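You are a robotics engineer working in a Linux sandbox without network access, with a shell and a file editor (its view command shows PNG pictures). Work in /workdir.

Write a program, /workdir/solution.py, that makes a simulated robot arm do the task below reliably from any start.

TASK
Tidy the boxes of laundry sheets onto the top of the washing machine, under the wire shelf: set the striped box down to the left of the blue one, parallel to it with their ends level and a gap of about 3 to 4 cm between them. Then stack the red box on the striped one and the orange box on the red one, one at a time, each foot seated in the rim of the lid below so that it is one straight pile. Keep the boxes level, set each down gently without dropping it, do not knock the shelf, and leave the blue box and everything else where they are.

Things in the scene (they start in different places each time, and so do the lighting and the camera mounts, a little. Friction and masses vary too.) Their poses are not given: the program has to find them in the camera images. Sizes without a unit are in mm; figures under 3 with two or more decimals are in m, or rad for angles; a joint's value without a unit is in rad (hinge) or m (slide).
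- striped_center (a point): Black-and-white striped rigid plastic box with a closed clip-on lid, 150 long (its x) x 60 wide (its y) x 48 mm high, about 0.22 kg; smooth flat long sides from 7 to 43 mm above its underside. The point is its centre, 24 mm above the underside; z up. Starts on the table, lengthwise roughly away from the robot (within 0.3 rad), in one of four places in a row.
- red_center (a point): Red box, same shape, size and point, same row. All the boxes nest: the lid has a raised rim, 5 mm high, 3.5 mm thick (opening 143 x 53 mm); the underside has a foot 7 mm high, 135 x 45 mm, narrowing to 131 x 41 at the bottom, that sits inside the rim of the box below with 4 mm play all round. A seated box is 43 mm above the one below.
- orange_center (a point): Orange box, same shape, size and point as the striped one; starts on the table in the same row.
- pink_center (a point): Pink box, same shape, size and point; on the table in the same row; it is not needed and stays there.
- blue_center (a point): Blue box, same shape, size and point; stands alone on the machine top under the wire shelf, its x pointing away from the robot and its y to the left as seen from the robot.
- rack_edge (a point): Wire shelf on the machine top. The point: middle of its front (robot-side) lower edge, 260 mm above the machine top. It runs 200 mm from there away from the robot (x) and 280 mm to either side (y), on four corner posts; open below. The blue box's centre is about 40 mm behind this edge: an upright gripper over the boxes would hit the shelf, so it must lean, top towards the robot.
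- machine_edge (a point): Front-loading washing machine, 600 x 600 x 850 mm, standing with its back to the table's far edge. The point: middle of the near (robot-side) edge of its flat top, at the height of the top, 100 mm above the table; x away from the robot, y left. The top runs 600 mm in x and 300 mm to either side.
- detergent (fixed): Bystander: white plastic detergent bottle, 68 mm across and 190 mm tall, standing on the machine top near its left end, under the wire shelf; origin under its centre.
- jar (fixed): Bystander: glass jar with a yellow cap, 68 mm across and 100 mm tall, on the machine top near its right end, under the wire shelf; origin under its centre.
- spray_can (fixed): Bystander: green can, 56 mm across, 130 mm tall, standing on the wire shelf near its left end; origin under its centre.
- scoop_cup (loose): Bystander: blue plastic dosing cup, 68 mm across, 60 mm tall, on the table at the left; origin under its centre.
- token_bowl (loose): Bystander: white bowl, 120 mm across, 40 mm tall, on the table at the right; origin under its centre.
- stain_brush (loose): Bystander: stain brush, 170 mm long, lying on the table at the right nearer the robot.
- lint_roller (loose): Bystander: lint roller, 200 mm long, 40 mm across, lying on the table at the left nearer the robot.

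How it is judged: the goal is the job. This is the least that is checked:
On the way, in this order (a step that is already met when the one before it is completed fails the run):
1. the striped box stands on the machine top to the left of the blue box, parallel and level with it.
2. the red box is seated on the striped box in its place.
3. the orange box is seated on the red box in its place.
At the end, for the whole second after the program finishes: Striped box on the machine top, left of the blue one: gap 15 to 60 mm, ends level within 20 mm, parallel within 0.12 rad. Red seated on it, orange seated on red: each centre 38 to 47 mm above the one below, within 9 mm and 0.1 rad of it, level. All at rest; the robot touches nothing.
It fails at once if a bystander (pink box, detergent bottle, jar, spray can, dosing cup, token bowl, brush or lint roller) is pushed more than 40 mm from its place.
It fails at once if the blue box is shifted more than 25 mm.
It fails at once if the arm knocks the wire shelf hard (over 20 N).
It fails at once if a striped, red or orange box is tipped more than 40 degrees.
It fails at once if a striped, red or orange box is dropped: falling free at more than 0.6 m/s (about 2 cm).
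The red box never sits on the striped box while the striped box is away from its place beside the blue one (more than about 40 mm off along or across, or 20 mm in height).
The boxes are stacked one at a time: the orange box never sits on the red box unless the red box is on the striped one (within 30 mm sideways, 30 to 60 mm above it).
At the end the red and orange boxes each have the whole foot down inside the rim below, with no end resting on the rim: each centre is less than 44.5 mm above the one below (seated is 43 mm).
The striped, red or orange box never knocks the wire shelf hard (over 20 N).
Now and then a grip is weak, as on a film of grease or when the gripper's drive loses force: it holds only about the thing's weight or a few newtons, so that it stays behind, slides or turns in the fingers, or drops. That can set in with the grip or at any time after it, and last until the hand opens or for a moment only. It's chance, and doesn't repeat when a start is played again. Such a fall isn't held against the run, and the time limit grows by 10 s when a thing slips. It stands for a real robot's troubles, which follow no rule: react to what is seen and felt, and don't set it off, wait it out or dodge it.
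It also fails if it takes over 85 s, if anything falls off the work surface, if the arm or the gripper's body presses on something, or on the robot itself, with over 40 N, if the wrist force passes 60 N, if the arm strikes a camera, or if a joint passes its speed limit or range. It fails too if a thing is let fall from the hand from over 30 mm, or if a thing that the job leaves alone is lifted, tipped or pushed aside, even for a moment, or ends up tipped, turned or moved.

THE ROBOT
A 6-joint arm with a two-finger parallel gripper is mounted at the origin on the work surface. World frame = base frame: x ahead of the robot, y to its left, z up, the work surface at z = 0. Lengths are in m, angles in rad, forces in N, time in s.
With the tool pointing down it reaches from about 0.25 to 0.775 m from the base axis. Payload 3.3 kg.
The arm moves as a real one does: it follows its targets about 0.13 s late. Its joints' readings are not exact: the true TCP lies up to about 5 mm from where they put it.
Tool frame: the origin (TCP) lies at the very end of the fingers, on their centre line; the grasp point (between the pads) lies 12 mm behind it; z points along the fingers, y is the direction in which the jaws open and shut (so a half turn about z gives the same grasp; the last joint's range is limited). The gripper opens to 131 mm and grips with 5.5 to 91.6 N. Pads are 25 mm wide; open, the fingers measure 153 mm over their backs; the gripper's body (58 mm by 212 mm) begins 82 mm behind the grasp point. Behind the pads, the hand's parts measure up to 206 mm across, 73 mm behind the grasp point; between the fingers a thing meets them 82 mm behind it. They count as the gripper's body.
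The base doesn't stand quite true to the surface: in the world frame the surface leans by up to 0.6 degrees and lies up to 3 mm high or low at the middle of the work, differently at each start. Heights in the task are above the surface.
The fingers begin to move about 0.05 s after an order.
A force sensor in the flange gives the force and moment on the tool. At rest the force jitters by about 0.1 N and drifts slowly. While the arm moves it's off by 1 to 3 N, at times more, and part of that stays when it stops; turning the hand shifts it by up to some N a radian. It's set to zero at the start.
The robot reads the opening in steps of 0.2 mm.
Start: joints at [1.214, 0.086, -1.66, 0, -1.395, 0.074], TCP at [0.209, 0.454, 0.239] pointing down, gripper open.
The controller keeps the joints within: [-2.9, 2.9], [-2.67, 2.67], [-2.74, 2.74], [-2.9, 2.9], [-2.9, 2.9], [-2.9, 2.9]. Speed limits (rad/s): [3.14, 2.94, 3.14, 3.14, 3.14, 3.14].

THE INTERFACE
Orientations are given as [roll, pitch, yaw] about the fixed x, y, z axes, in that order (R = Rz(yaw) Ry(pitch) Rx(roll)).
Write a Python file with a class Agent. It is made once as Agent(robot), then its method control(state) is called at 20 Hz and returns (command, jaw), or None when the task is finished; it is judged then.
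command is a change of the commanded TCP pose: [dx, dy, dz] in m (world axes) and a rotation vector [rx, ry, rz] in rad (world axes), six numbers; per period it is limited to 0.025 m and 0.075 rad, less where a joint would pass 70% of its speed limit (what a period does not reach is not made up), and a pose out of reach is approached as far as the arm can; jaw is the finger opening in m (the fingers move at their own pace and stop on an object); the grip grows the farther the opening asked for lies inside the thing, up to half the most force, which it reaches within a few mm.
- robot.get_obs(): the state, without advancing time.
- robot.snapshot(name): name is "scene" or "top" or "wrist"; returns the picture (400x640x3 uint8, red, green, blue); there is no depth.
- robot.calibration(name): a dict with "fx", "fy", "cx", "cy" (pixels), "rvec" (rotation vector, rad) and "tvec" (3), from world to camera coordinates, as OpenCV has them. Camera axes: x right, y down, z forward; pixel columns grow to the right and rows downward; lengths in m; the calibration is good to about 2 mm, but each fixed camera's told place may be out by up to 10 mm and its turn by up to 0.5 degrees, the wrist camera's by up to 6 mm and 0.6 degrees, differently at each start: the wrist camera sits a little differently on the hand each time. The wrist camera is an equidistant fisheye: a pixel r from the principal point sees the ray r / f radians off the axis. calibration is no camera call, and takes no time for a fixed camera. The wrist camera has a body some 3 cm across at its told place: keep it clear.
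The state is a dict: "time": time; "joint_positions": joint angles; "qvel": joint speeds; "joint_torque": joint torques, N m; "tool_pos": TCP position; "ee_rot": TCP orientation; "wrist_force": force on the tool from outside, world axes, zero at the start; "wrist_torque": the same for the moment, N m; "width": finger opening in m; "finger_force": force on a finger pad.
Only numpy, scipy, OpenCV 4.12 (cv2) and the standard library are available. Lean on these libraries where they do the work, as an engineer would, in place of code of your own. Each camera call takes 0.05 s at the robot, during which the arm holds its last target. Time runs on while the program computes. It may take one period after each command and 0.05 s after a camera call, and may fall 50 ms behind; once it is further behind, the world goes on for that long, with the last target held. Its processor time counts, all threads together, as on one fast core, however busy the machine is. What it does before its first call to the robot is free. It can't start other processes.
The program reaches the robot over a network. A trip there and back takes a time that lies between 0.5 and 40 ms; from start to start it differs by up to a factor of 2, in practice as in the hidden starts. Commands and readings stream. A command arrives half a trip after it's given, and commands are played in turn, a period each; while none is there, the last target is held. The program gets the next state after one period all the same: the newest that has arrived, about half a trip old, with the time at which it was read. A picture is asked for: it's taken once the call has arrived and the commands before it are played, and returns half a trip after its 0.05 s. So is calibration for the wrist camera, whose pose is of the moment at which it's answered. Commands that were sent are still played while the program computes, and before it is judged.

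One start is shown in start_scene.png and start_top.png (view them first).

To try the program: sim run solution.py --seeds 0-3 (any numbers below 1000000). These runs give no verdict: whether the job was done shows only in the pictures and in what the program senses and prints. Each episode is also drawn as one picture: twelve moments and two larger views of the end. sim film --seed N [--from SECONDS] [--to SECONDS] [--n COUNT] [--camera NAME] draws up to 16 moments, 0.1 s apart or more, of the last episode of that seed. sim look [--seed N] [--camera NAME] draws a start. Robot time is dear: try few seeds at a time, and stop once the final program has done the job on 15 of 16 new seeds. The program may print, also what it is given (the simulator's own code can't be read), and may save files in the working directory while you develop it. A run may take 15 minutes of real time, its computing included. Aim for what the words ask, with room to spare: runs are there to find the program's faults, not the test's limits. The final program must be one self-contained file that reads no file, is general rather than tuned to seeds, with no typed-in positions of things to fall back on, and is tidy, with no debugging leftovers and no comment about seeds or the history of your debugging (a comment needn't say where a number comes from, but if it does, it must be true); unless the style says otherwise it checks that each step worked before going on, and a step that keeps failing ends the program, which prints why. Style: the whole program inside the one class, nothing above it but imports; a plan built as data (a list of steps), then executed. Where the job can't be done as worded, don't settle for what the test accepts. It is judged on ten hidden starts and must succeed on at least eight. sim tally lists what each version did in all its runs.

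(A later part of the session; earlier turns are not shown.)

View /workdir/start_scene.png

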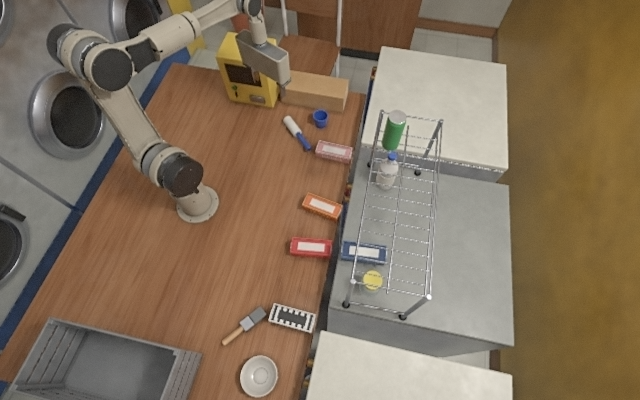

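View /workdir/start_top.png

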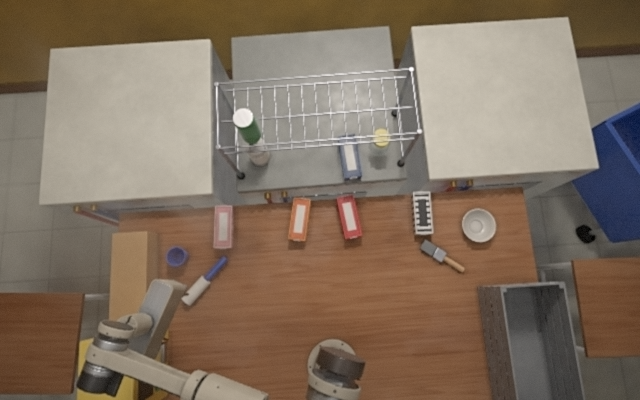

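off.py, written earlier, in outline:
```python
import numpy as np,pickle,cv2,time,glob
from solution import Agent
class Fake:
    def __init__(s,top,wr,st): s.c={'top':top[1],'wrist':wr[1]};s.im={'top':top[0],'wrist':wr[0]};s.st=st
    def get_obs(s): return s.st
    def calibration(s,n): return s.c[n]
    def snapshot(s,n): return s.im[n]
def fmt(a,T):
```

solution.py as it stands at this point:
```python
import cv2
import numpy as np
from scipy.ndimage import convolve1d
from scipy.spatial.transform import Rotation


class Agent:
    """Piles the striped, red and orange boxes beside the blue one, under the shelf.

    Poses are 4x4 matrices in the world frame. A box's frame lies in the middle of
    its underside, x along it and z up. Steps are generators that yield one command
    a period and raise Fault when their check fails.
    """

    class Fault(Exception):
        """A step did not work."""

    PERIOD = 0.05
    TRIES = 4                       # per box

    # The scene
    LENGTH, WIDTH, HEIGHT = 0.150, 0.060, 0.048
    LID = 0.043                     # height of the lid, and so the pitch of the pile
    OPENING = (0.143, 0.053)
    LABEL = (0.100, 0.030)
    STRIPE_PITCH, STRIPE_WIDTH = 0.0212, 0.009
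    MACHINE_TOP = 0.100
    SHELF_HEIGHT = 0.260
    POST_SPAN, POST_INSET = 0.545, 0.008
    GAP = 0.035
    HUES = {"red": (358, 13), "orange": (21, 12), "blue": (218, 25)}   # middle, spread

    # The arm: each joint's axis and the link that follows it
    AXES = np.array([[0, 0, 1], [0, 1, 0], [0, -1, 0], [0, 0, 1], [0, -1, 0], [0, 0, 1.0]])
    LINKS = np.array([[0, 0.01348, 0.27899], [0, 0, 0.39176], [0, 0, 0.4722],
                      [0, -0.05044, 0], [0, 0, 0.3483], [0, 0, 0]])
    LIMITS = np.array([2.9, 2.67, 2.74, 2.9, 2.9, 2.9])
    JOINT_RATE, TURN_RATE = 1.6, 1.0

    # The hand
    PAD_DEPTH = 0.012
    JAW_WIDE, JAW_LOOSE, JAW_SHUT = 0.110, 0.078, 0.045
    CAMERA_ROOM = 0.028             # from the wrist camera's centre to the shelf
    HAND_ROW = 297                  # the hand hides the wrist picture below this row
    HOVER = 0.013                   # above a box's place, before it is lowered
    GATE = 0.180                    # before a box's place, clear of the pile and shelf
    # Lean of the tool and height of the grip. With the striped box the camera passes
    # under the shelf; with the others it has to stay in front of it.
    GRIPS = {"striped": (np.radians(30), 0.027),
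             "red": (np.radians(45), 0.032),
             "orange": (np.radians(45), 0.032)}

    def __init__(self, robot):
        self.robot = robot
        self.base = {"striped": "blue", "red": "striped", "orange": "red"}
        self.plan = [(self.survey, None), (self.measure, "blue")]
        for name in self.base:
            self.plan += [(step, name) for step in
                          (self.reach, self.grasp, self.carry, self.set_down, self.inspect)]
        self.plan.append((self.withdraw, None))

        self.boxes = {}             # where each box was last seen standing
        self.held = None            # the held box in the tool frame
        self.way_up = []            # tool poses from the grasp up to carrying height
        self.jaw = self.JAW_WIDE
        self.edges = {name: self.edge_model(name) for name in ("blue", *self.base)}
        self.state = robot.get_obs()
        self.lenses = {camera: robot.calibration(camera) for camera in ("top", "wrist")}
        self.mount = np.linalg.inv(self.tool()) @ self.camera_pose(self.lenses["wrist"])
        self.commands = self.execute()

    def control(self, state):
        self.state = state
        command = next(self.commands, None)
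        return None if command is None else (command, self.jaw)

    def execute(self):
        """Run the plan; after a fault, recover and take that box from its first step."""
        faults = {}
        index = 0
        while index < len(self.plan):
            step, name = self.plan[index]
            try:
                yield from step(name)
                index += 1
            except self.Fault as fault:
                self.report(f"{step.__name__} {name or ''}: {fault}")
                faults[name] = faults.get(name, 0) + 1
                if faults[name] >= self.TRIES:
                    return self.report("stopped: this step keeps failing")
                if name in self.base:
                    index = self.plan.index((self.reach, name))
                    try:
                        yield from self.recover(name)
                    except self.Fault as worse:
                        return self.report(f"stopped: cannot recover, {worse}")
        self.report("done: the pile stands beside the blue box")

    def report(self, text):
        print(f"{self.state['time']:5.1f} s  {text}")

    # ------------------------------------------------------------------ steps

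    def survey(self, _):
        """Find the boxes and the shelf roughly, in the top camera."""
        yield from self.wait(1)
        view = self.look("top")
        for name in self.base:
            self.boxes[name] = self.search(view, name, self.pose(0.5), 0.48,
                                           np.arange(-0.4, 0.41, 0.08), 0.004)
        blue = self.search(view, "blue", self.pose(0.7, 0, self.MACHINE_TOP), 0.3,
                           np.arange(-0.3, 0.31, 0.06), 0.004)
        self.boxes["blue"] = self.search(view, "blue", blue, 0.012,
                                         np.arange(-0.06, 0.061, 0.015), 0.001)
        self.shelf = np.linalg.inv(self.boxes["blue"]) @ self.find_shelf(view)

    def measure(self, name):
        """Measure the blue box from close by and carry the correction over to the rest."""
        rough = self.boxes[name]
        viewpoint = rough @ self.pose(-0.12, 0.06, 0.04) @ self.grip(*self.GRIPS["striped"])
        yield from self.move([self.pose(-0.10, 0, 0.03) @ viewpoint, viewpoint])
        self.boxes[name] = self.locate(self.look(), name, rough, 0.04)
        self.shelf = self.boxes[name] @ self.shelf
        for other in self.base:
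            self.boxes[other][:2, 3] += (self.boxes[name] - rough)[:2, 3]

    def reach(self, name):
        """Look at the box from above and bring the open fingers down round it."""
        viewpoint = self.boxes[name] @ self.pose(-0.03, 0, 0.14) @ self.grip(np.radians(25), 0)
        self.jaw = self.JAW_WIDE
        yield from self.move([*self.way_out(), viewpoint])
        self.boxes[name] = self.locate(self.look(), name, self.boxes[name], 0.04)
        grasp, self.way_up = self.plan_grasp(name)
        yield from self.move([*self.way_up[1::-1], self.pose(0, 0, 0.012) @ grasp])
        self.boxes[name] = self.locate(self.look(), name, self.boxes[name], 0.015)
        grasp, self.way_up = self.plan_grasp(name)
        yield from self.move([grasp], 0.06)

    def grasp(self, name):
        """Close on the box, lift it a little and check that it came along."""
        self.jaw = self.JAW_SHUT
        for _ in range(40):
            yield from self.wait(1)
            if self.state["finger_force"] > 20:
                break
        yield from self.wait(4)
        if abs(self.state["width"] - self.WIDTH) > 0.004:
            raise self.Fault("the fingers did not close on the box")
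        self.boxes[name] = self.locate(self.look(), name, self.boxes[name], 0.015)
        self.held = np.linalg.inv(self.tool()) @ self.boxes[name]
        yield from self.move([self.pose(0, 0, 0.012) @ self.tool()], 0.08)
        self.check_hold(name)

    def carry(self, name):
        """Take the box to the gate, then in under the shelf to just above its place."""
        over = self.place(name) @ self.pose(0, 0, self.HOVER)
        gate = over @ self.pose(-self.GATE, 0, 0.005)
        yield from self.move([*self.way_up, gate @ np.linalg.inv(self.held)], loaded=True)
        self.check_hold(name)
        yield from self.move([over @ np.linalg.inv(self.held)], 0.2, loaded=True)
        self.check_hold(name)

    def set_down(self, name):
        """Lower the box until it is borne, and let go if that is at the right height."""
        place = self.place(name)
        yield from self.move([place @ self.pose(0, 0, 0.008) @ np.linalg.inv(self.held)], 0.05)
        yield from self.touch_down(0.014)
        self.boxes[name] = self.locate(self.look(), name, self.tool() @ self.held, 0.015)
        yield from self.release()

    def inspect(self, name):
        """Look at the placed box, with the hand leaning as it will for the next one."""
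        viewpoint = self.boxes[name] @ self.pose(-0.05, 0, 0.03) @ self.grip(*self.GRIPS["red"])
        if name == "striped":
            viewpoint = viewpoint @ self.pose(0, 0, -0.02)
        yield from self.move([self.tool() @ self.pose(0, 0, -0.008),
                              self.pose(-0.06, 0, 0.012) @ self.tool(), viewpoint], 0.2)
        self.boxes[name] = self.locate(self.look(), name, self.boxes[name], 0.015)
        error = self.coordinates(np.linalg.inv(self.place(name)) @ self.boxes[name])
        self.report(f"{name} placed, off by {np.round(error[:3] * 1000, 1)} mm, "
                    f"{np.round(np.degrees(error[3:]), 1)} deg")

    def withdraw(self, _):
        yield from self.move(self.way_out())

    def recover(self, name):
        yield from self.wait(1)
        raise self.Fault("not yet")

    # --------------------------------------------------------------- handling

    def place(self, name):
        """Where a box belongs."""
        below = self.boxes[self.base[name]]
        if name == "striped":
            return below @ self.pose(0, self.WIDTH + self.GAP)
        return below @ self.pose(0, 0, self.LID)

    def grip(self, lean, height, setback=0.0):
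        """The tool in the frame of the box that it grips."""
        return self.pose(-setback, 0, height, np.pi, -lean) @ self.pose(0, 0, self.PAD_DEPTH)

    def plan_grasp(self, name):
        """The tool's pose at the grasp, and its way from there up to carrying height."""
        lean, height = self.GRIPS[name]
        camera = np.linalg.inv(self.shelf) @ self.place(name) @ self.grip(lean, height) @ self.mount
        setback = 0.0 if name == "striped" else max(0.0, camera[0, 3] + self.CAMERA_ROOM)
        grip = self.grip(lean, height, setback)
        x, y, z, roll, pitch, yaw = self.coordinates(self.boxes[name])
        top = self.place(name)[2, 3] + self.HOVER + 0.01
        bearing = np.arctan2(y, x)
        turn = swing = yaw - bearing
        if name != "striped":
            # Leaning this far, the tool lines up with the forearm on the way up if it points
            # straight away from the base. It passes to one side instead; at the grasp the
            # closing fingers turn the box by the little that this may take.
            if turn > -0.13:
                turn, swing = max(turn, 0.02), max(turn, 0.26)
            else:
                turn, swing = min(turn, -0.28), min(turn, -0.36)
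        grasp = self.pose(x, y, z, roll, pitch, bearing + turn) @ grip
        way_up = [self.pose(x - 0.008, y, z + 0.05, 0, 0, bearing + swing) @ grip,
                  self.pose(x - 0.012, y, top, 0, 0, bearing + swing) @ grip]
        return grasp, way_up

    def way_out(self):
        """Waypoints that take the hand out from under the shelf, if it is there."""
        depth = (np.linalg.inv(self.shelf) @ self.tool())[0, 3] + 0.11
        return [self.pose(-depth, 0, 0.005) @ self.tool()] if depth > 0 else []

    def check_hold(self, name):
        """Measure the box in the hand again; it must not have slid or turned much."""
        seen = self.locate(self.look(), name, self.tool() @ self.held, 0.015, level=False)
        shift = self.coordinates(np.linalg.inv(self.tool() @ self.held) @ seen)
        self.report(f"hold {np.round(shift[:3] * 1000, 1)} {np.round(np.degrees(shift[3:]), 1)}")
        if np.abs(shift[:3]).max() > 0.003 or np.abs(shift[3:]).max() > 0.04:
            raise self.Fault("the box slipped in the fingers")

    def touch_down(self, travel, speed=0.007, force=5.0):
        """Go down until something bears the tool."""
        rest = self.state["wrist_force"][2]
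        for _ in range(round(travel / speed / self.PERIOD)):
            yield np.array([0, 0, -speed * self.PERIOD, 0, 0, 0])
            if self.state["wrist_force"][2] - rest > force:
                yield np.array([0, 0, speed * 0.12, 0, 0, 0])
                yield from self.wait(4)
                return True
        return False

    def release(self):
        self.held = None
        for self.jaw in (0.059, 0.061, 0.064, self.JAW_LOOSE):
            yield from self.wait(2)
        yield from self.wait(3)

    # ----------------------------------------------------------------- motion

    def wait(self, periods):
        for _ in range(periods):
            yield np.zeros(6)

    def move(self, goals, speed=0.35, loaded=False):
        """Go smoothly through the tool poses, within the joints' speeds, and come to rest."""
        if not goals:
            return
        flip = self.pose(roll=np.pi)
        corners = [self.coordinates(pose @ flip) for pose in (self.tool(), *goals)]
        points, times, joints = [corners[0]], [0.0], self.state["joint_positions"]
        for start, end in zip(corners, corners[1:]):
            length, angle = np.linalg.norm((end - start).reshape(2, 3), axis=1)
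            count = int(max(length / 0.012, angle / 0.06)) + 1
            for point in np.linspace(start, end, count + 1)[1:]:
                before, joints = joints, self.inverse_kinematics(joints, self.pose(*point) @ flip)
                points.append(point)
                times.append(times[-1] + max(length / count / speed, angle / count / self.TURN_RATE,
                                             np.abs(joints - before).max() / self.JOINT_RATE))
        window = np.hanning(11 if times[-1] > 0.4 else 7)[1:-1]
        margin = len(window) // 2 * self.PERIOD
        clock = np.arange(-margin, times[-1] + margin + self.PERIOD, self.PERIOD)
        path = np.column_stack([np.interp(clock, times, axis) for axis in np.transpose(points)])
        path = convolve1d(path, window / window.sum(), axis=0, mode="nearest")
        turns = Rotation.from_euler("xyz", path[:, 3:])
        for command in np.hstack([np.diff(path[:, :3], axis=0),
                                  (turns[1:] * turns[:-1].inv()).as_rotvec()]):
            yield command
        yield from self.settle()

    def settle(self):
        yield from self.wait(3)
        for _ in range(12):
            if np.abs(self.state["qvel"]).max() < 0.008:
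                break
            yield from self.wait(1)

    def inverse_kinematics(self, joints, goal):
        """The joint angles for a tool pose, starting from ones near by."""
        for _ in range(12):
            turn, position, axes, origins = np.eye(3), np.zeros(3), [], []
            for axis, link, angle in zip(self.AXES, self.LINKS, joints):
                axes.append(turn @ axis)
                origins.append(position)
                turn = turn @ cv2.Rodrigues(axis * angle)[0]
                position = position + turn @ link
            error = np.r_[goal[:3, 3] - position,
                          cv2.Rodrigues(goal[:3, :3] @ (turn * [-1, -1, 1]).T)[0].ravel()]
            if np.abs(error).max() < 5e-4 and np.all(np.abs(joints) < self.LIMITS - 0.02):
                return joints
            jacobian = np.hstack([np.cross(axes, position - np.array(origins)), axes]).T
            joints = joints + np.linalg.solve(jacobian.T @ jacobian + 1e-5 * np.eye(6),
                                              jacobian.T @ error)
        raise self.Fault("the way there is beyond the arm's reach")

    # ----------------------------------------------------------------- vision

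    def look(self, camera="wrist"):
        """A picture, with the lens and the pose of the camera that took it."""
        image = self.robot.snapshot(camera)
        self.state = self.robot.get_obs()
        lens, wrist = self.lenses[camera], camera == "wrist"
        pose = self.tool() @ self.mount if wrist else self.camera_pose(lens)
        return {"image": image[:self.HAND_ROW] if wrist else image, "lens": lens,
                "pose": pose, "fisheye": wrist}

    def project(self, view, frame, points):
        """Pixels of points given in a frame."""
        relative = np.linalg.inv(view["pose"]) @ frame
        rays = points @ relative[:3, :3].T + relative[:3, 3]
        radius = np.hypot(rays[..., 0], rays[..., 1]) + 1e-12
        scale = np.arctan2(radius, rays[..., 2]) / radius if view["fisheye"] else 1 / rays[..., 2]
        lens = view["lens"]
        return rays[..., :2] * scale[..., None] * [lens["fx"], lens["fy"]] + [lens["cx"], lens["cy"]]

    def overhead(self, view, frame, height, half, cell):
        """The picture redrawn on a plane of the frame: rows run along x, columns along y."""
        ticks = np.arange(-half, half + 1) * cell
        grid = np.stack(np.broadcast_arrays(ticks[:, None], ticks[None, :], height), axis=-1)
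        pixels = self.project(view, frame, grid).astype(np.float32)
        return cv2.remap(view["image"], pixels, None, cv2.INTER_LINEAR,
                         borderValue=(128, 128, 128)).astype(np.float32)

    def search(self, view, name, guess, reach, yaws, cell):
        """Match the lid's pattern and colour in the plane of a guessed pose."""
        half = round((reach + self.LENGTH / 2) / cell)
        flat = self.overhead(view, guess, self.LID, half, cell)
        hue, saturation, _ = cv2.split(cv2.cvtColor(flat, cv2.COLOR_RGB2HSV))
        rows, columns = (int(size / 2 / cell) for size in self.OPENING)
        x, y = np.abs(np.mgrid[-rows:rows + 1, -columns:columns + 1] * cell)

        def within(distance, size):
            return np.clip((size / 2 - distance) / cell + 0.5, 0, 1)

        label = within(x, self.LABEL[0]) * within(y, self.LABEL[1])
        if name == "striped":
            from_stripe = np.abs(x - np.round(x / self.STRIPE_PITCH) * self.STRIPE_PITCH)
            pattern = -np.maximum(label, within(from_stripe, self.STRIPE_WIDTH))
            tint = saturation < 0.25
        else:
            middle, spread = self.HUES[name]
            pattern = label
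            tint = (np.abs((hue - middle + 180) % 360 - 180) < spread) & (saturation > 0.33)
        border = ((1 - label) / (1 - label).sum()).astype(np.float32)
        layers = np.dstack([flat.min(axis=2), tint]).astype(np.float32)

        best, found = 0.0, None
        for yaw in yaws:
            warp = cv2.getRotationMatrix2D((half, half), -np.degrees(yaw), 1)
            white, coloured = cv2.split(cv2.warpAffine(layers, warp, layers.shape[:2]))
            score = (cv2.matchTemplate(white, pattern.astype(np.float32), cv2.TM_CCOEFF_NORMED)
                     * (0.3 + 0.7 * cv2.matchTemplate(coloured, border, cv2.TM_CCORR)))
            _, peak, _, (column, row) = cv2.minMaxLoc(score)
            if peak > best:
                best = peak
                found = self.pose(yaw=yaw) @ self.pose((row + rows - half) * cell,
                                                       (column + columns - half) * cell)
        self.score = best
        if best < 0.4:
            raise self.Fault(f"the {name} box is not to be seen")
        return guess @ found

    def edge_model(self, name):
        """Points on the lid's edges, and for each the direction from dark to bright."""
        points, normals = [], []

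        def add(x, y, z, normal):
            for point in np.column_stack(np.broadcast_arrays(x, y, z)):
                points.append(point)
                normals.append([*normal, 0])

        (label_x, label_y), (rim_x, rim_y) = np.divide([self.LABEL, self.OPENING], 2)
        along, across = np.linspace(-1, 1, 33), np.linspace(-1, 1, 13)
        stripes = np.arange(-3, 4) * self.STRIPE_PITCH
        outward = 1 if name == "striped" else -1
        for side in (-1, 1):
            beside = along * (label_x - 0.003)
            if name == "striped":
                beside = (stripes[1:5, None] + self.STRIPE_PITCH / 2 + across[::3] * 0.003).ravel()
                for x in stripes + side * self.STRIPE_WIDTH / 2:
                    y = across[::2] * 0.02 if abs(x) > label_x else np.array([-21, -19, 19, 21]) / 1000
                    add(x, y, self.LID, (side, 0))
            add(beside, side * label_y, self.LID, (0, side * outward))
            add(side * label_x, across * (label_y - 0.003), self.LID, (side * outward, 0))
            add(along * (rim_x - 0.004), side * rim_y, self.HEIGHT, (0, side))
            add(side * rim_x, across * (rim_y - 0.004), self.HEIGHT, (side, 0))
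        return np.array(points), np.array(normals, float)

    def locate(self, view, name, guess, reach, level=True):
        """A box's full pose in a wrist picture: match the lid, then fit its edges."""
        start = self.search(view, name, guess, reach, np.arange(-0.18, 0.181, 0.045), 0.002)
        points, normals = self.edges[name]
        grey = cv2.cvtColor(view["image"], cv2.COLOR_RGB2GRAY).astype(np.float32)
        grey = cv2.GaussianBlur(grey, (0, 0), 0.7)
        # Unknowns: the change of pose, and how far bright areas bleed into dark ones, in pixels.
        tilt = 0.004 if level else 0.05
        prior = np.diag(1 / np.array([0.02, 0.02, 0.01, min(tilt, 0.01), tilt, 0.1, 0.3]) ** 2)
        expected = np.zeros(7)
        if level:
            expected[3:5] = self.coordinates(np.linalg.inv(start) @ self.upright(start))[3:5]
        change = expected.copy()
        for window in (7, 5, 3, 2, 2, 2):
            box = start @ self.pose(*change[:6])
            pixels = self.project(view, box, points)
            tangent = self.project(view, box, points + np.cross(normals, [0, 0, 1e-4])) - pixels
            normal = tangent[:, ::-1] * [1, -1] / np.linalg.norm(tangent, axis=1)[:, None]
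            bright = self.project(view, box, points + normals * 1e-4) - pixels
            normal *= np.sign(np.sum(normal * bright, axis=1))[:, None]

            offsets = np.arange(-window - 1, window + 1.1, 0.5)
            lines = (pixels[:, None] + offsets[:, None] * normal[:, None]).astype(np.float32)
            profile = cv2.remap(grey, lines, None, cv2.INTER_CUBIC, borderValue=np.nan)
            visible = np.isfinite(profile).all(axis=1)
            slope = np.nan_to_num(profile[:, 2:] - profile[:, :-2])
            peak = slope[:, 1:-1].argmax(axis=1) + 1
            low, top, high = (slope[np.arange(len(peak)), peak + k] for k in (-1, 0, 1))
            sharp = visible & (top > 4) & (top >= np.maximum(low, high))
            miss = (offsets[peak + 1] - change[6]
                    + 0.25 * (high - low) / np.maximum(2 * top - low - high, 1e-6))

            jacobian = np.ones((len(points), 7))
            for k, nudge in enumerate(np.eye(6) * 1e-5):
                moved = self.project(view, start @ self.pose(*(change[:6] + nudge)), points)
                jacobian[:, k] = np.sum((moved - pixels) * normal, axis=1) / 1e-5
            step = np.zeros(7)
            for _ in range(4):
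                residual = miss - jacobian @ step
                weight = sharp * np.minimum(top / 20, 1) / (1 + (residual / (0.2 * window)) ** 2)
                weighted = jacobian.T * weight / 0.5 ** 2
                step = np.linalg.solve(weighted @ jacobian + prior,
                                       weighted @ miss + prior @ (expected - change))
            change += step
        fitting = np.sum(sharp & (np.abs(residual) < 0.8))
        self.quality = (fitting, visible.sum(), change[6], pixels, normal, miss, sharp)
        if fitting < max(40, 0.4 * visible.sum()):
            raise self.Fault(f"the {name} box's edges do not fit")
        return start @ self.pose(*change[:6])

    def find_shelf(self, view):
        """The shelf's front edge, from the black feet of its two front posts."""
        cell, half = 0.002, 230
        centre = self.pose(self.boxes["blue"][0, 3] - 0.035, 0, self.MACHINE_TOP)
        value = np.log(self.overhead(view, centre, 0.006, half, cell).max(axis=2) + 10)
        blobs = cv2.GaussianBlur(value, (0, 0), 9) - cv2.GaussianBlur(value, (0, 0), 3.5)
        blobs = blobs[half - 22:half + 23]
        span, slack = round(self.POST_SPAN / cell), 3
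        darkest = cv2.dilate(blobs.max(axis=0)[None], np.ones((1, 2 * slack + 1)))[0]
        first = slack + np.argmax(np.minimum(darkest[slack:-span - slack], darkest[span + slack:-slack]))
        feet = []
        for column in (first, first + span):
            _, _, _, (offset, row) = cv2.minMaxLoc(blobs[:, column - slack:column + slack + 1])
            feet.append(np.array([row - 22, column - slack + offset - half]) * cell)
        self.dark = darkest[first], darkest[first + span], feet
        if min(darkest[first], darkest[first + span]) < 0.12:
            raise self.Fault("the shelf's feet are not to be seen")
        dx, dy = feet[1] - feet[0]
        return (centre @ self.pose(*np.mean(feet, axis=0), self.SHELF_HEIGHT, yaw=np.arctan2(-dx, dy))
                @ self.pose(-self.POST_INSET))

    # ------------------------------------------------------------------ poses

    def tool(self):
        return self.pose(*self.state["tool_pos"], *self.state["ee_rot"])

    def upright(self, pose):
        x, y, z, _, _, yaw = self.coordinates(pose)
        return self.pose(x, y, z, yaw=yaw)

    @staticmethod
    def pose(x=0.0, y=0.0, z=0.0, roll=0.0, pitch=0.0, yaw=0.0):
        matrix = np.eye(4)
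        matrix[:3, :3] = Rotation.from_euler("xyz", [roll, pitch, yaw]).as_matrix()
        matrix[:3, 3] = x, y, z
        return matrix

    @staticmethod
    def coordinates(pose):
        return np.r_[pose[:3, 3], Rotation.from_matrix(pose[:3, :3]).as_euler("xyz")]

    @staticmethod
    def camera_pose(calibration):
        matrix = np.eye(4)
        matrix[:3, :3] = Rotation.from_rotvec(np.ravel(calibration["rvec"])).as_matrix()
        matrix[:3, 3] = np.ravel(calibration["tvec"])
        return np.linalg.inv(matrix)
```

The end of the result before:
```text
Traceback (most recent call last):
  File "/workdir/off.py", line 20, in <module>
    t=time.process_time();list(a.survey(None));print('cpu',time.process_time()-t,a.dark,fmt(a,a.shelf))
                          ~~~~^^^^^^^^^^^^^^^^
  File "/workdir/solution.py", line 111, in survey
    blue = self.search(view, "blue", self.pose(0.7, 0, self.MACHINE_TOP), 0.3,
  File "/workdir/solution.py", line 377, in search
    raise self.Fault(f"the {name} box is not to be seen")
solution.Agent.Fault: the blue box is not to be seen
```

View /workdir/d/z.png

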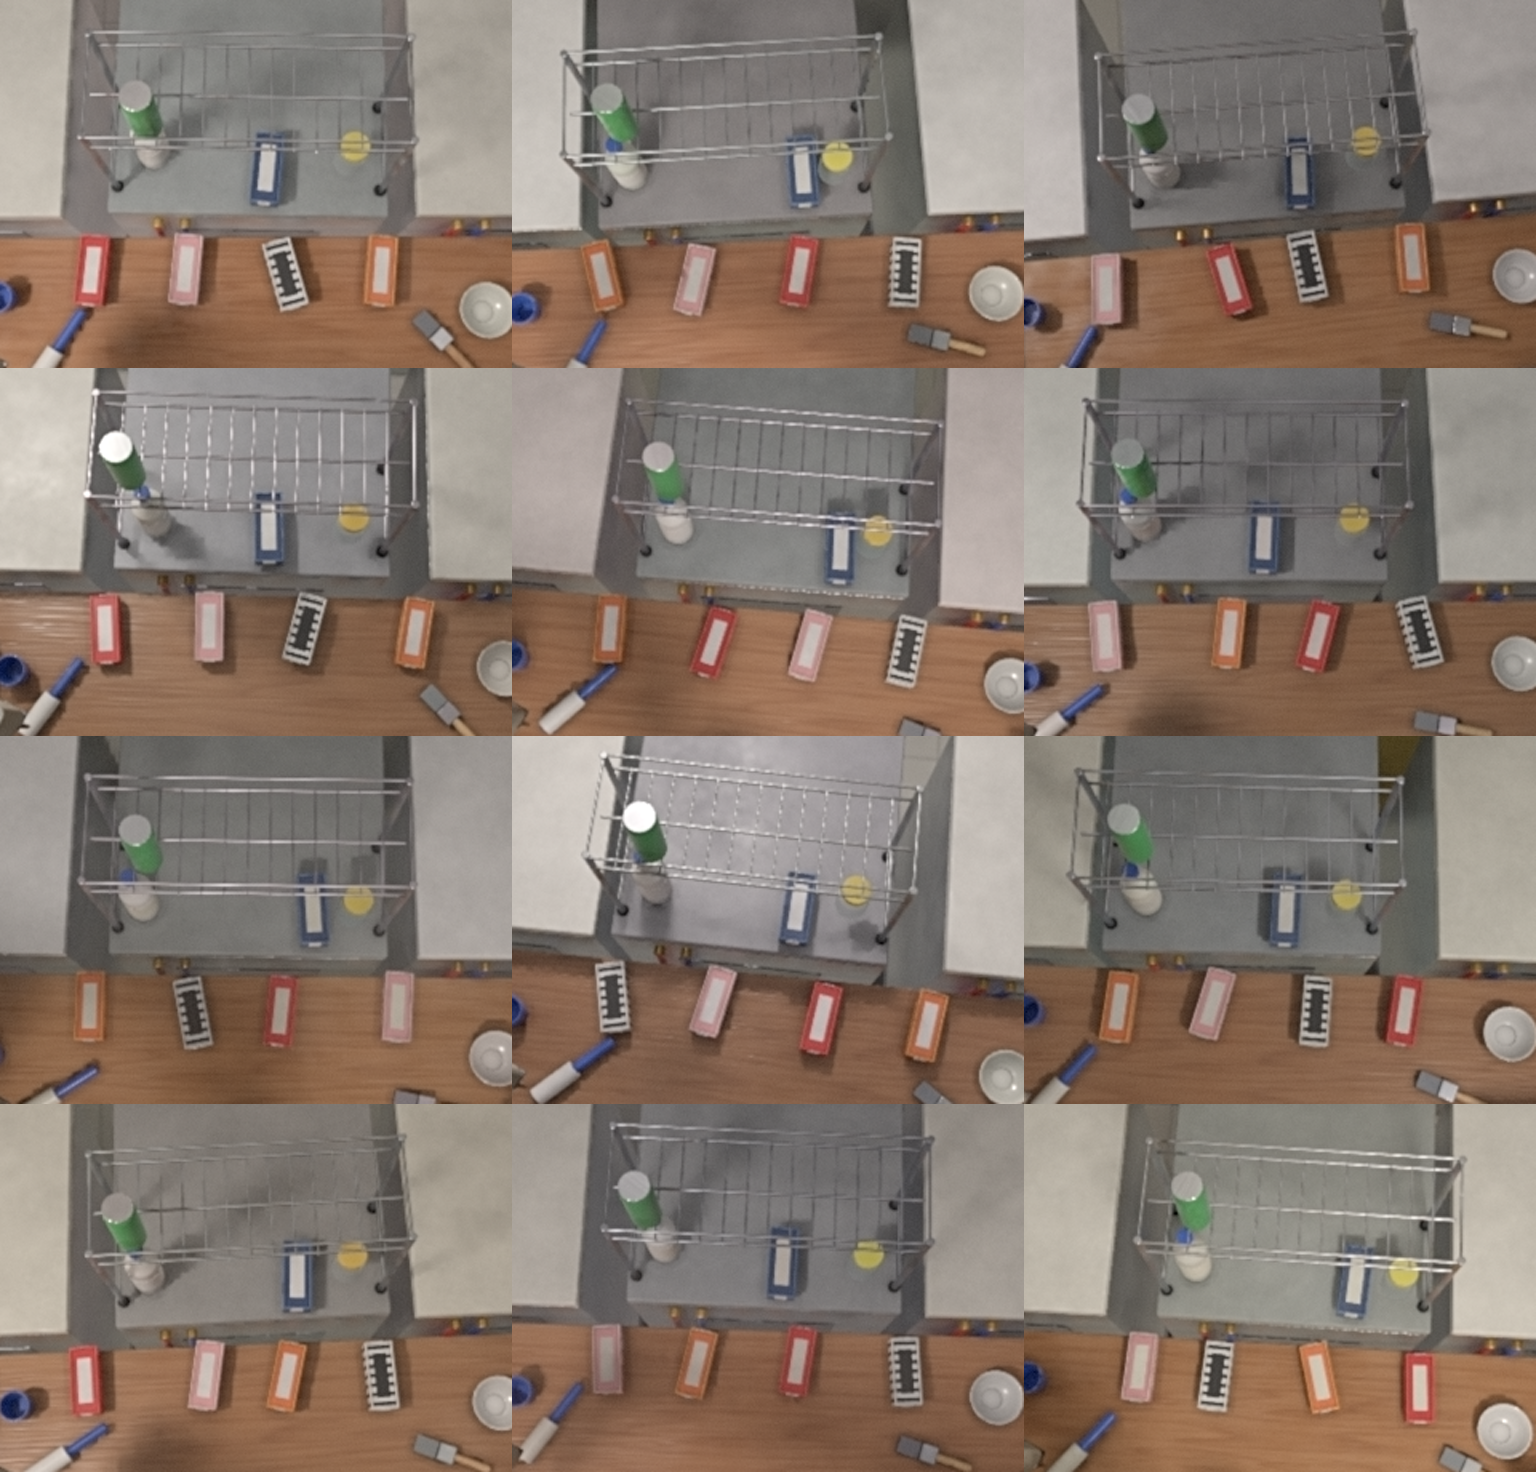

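```bash
cd /workdir; cat > t.py <<'E'
from off import *
log,shots=pickle.load(open('d/probe1.pkl','rb'))
r=Fake(shots[0][1:3],shots[2][1:3],shots[2][3]);a=Agent(r)
try: list(a.survey(None))
except Exception as e: print(e,a.score)
for k,T in a.boxes.items():print(k,fmt(a,T))
v=a.look('top');o=[]
for T in [*a.boxes.values(),a.pose(.705,-.059,.1,yaw=-.05)]:
    f=a.overhead(v,T,.043,45,.002);o.append(f);h=cv2.cvtColor(f,cv2.COLOR_RGB2HSV);print(h[45,27:45:2].T, h[10:24:2,45].T)
cv2.imwrite('d/z.png',cv2.resize(np.hstack(o)[...,::-1],None,fx=4,fy=4))
E
python3 t.py
```

View /workdir/d/z.png

```text
the blue box is not to be seen 0.3044593632221222
striped [494.67 -96.02   0.     0.     0.    13.75]
red [505.96 324.56   0.     0.     0.    -4.58]
orange [ 499.63 -304.95    0.      0.      0.     -4.58]
[[ 24.    24.44  22.11  23.08  27.27  26.67  30.    20.    30.  ]
 [  0.43   0.2    0.11   0.1    0.13   0.11   0.09   0.09   0.09]
 [ 81.   133.   177.   133.    87.    84.    67.    68.    69.  ]] [[ 25.71  27.27  30.    30.    30.    26.67  25.71]
 [  0.08   0.09   0.1    0.06   0.04   0.06   0.08]
 [184.   117.   100.   181.   199.   152.    86.  ]]
[[  9.57   6.51   3.83   3.06   2.64   3.29   5.77  10.59  16.36]
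 [  0.65   0.64   0.58   0.54   0.53   0.4    0.24   0.15   0.1 ]
 [106.   130.   163.   183.   171.   182.   216.   229.   220.  ]] [[  3.57   1.86   1.71   1.75   2.64   4.23   7.35]
 [  0.44   0.53   0.55   0.53   0.5    0.35   0.21]
 [192.   184.   192.   193.   182.   202.   231.  ]]
[[ 23.84  23.29  21.7   20.44  18.99  19.    21.    24.    28.42]
 [  0.67   0.53   0.5    0.52   0.44   0.31   0.19   0.12   0.1 ]
 [109.   160.   189.   176.   180.   194.   207.   201.   196.  ]] [[ 19.77  18.6   18.11  17.88  18.    17.39  18.75]
 [  0.49   0.55   0.55   0.54   0.49   0.36   0.23]
 [181.   182.   191.   192.   185.   193.   208.  ]]
[[210.   215.29 219.23 220.   223.85 225.88 240.    15.    30.  ]
 [  0.09   0.18   0.24   0.29   0.26   0.14   0.03   0.02   0.05]
 [ 86.    96.   107.   105.   100.   125.   178.   198.   203.  ]] [[223.85 221.25 221.82 223.45 227.37 240.     0.  ]
 [  0.24   0.32   0.32   0.28   0.15   0.04   0.01]
 [109.   100.   103.   105.   128.   180.   200.  ]]
[ WARN:0@0.435] global loadsave.cpp:1063 imwrite_ Unsupported depth image for selected encoder is fallbacked to CV_8U.
```

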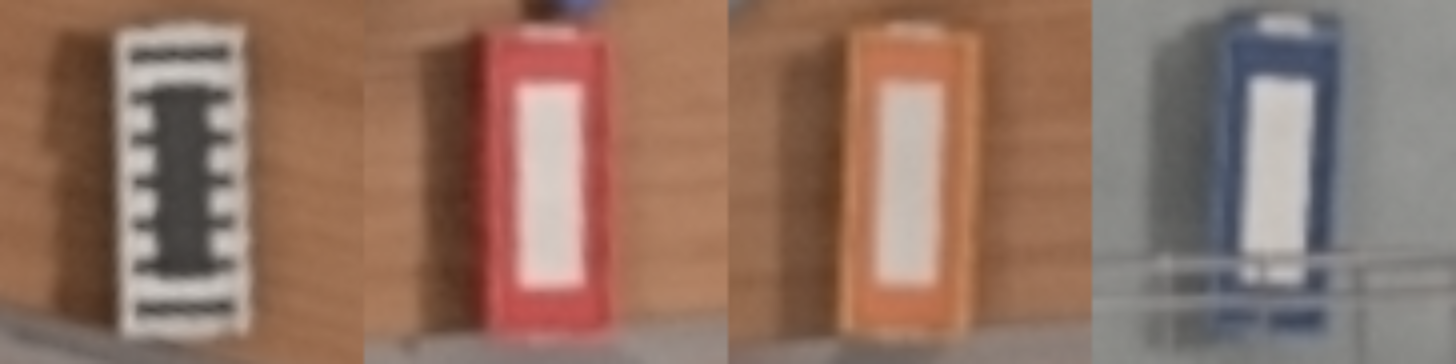

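```bash
cd /workdir; python3 - <<'E'
s=open('solution.py').read()
s=s.replace('''    HUES = {"red": (358, 13), "orange": (21, 12), "blue": (218, 25)}   # middle, spread''','''    # Hue, its spread and the least saturation
    COLOURS = {"red": (0, 12, 0.36), "orange": (22, 10, 0.33), "blue": (220, 30, 0.12)}''')
s=s.replace("middle, spread = self.HUES[name]","middle, spread, palest = self.COLOURS[name]").replace("(saturation > 0.33)","(saturation > palest)")
open('solution.py','w').write(s)
E
python3 off.py; cat > t.py <<'E'
from off import *
log,shots=pickle.load(open('d/probe1.pkl','rb'))
for i in range(12):
    im=cv2.imread(f'd/t{i}.png')[...,::-1].copy()
    a=Agent(Fake((im,shots[0][2]),shots[2][1:3],shots[2][3]));sc=[]
    o=a.search
    def s(*x):
        r=o(*x);sc.append(a.score);return r
    a.search=s
    try:list(a.survey(None))
    except Exception as e: print(e)
    print(i,np.array(sc),[int(T[1,3]*1e3) for T in a.boxes.values()],np.array(a.dark[:2]),np.linalg.norm(a.dark[2][1]-a.dark[2][0]).round(3),fmt(a,np.linalg.inv(a.shelf)@a.pose(0,.095))[[0,5]] if hasattr(a,'shelf') else 0)
E
python3 t.py
```

View /workdir/d/z.png

```text
cpu 0.42619606599999993 (np.float32(0.39631748), np.float32(0.39986324), [array([-0.01, -0.3 ]), array([0.01, 0.26])]) [-46.76  33.44 260.     0.     0.     4.36]
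striped [494.67 -96.02   0.     0.     0.    13.75]
red [505.96 324.56   0.     0.     0.    -4.58]
orange [ 499.63 -304.95    0.      0.      0.     -4.58]
blue [704.11 -57.92 100.     0.     0.    -6.02]
3 red [490.44 326.04   6.57  -0.02   0.04  -3.28] 0.90 (np.int64(181), np.int64(184), np.float64(-0.1780960326158566)) cpu 0.022
3 red [489.65 325.99   6.81  -0.14   1.34  -3.26] 0.90 (np.int64(181), np.int64(184), np.float64(-0.1739399512892457)) cpu 0.025
4 red [490.91 325.49   8.41   0.1    0.11  -3.59] 0.64 (np.int64(159), np.int64(184), np.float64(-0.14682903150780738)) cpu 0.023
4 red [490.61 325.97   8.13   0.49   0.66  -3.23] 0.64 (np.int64(170), np.int64(184), np.float64(-0.11209179642357674)) cpu 0.020
5 red [489.79 325.12   9.13   0.15   0.08  -3.54] 0.78 (np.int64(184), np.int64(184), np.float64(-0.13400210215092323)) cpu 0.017
5 red [489.67 325.32   9.12   0.36   0.32  -3.28] 0.78 (np.int64(184), np.int64(184), np.float64(-0.14142199620259016)) cpu 0.023
3 striped [482.46 -95.54  -2.36   0.22  -0.02  16.18] 0.81 (np.int64(188), np.int64(226), np.float64(-0.15105954281940473)) cpu 0.015
3 striped [482.19 -95.06  -2.58   0.99   0.08  15.99] 0.81 (np.int64(191), np.int64(226), np.float64(-0.12429357388271539)) cpu 0.013
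4 striped [482.8  -94.93   0.18   0.24   0.04  15.86] 0.80 (np.int64(222), np.int64(226), np.float64(-0.07048832195332627)) cpu 0.020
4 striped [482.64 -94.68   0.1    0.65   0.16  15.76] 0.80 (np.int64(222), np.int64(226), np.float64(-0.03637265111594663)) cpu 0.019
5 striped [483.28 -94.7    0.66   0.04   0.01  15.92] 0.84 (np.int64(214), np.int64(226), np.float64(-0.07653957829073367)) cpu 0.016
5 striped [483.22 -94.62   0.7    0.15   0.06  15.9 ] 0.84 (np.int64(213), np.int64(226), np.float64(-0.07158087266029287)) cpu 0.013
5 orange [ 492.55 -304.94   -2.42    0.11    0.05   -5.18] 0.88 (np.int64(180), np.int64(184), np.float64(-0.07859871961011684)) cpu 0.021
5 orange [ 492.29 -304.32   -1.96    0.29    0.41   -5.46] 0.88 (np.int64(181), np.int64(184), np.float64(-0.08648056266331279)) cpu 0.019
6 blue [690.61 -51.29 102.04   0.28   0.24  -4.97] 0.92 (np.int64(184), np.int64(184), np.float64(-0.16923353917704842)) cpu 0.013
6 blue [690.15 -51.   102.28   0.74   0.6   -4.79] 0.92 (np.int64(184), np.int64(184), np.float64(-0.18299404888970244)) cpu 0.012
7 blue [692.47 -53.54  97.9   -0.01   0.09  -4.94] 0.93 (np.int64(184), np.int64(184), np.float64(-0.16157816537848022)) cpu 0.013
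7 blue [692.06 -53.43  98.21   0.02   0.26  -4.97] 0.93 (np.int64(184), np.int64(184), np.float64(-0.16532491667811738)) cpu 0.012
(np.float32(0.36795282), np.float32(0.3347535), [array([ 0.01, -0.23]), array([0.  , 0.32])]) [-41.8   92.61 260.     0.     0.     2.55]
striped [ 489.77 -127.59    0.      0.      0.     -4.58]
red [ 496.41 -323.56    0.      0.      0.     -9.17]
orange [488.41 305.9    0.     0.     0.    -4.58]
blue [689.97 -52.94 100.     0.     0.    -1.72]
0 [0.91 0.84 0.91 0.76 0.76] [-96, 324, -304, -57] [0.4 0.4] 0.554 [51.33 -4.36]
1 [0.82 0.89 0.91 0.69 0.74] [-332, -101, 328, -106] [0.34 0.33] 0.544 [43.86  0.26]
2 [0.83 0.91 0.92 0.65 0.65] [-91, 79, -322, -75] [0.4  0.53] 0.545 [46.77 -3.79]
3 [0.87 0.84 0.91 0.69 0.71] [-137, 299, -378, -61] [0.49 0.42] 0.547 [41.06  2.73]
4 [0.84 0.92 0.92 0.63 0.63] [-334, 86, 314, -186] [0.36 0.34] 0.544 [38.49  1.62]
5 [0.85 0.89 0.93 0.81 0.82] [-338, -113, 79, -1] [0.31 0.35] 0.544 [40.45 -2.38]
6 [0.89 0.89 0.96 0.63 0.64] [107, -87, 332, -153] [0.23 0.24] 0.546 [41.3  3.4]
7 [0.89 0.88 0.91 0.66 0.65] [307, -146, -376, -96] [0.44 0.41] 0.552 [53.65 -2.17]
8 [0.87 0.89 0.94 0.65 0.65] [-111, -306, 320, -47] [0.36 0.34] 0.55 [41.73 -1.98]
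9 [0.83 0.91 0.93 0.7  0.7 ] [-305, 340, -98, -120] [0.29 0.42] 0.54 [43.93 -3.84]
10 [0.83 0.92 0.93 0.74 0.74] [-332, -98, 124, -65] [0.26 0.33] 0.545 [42.7  -0.93]
11 [0.83 0.92 0.95 0.55 0.56] [109, -336, -118, -192] [0.29 0.28] 0.544 [56.5  -4.16]
```

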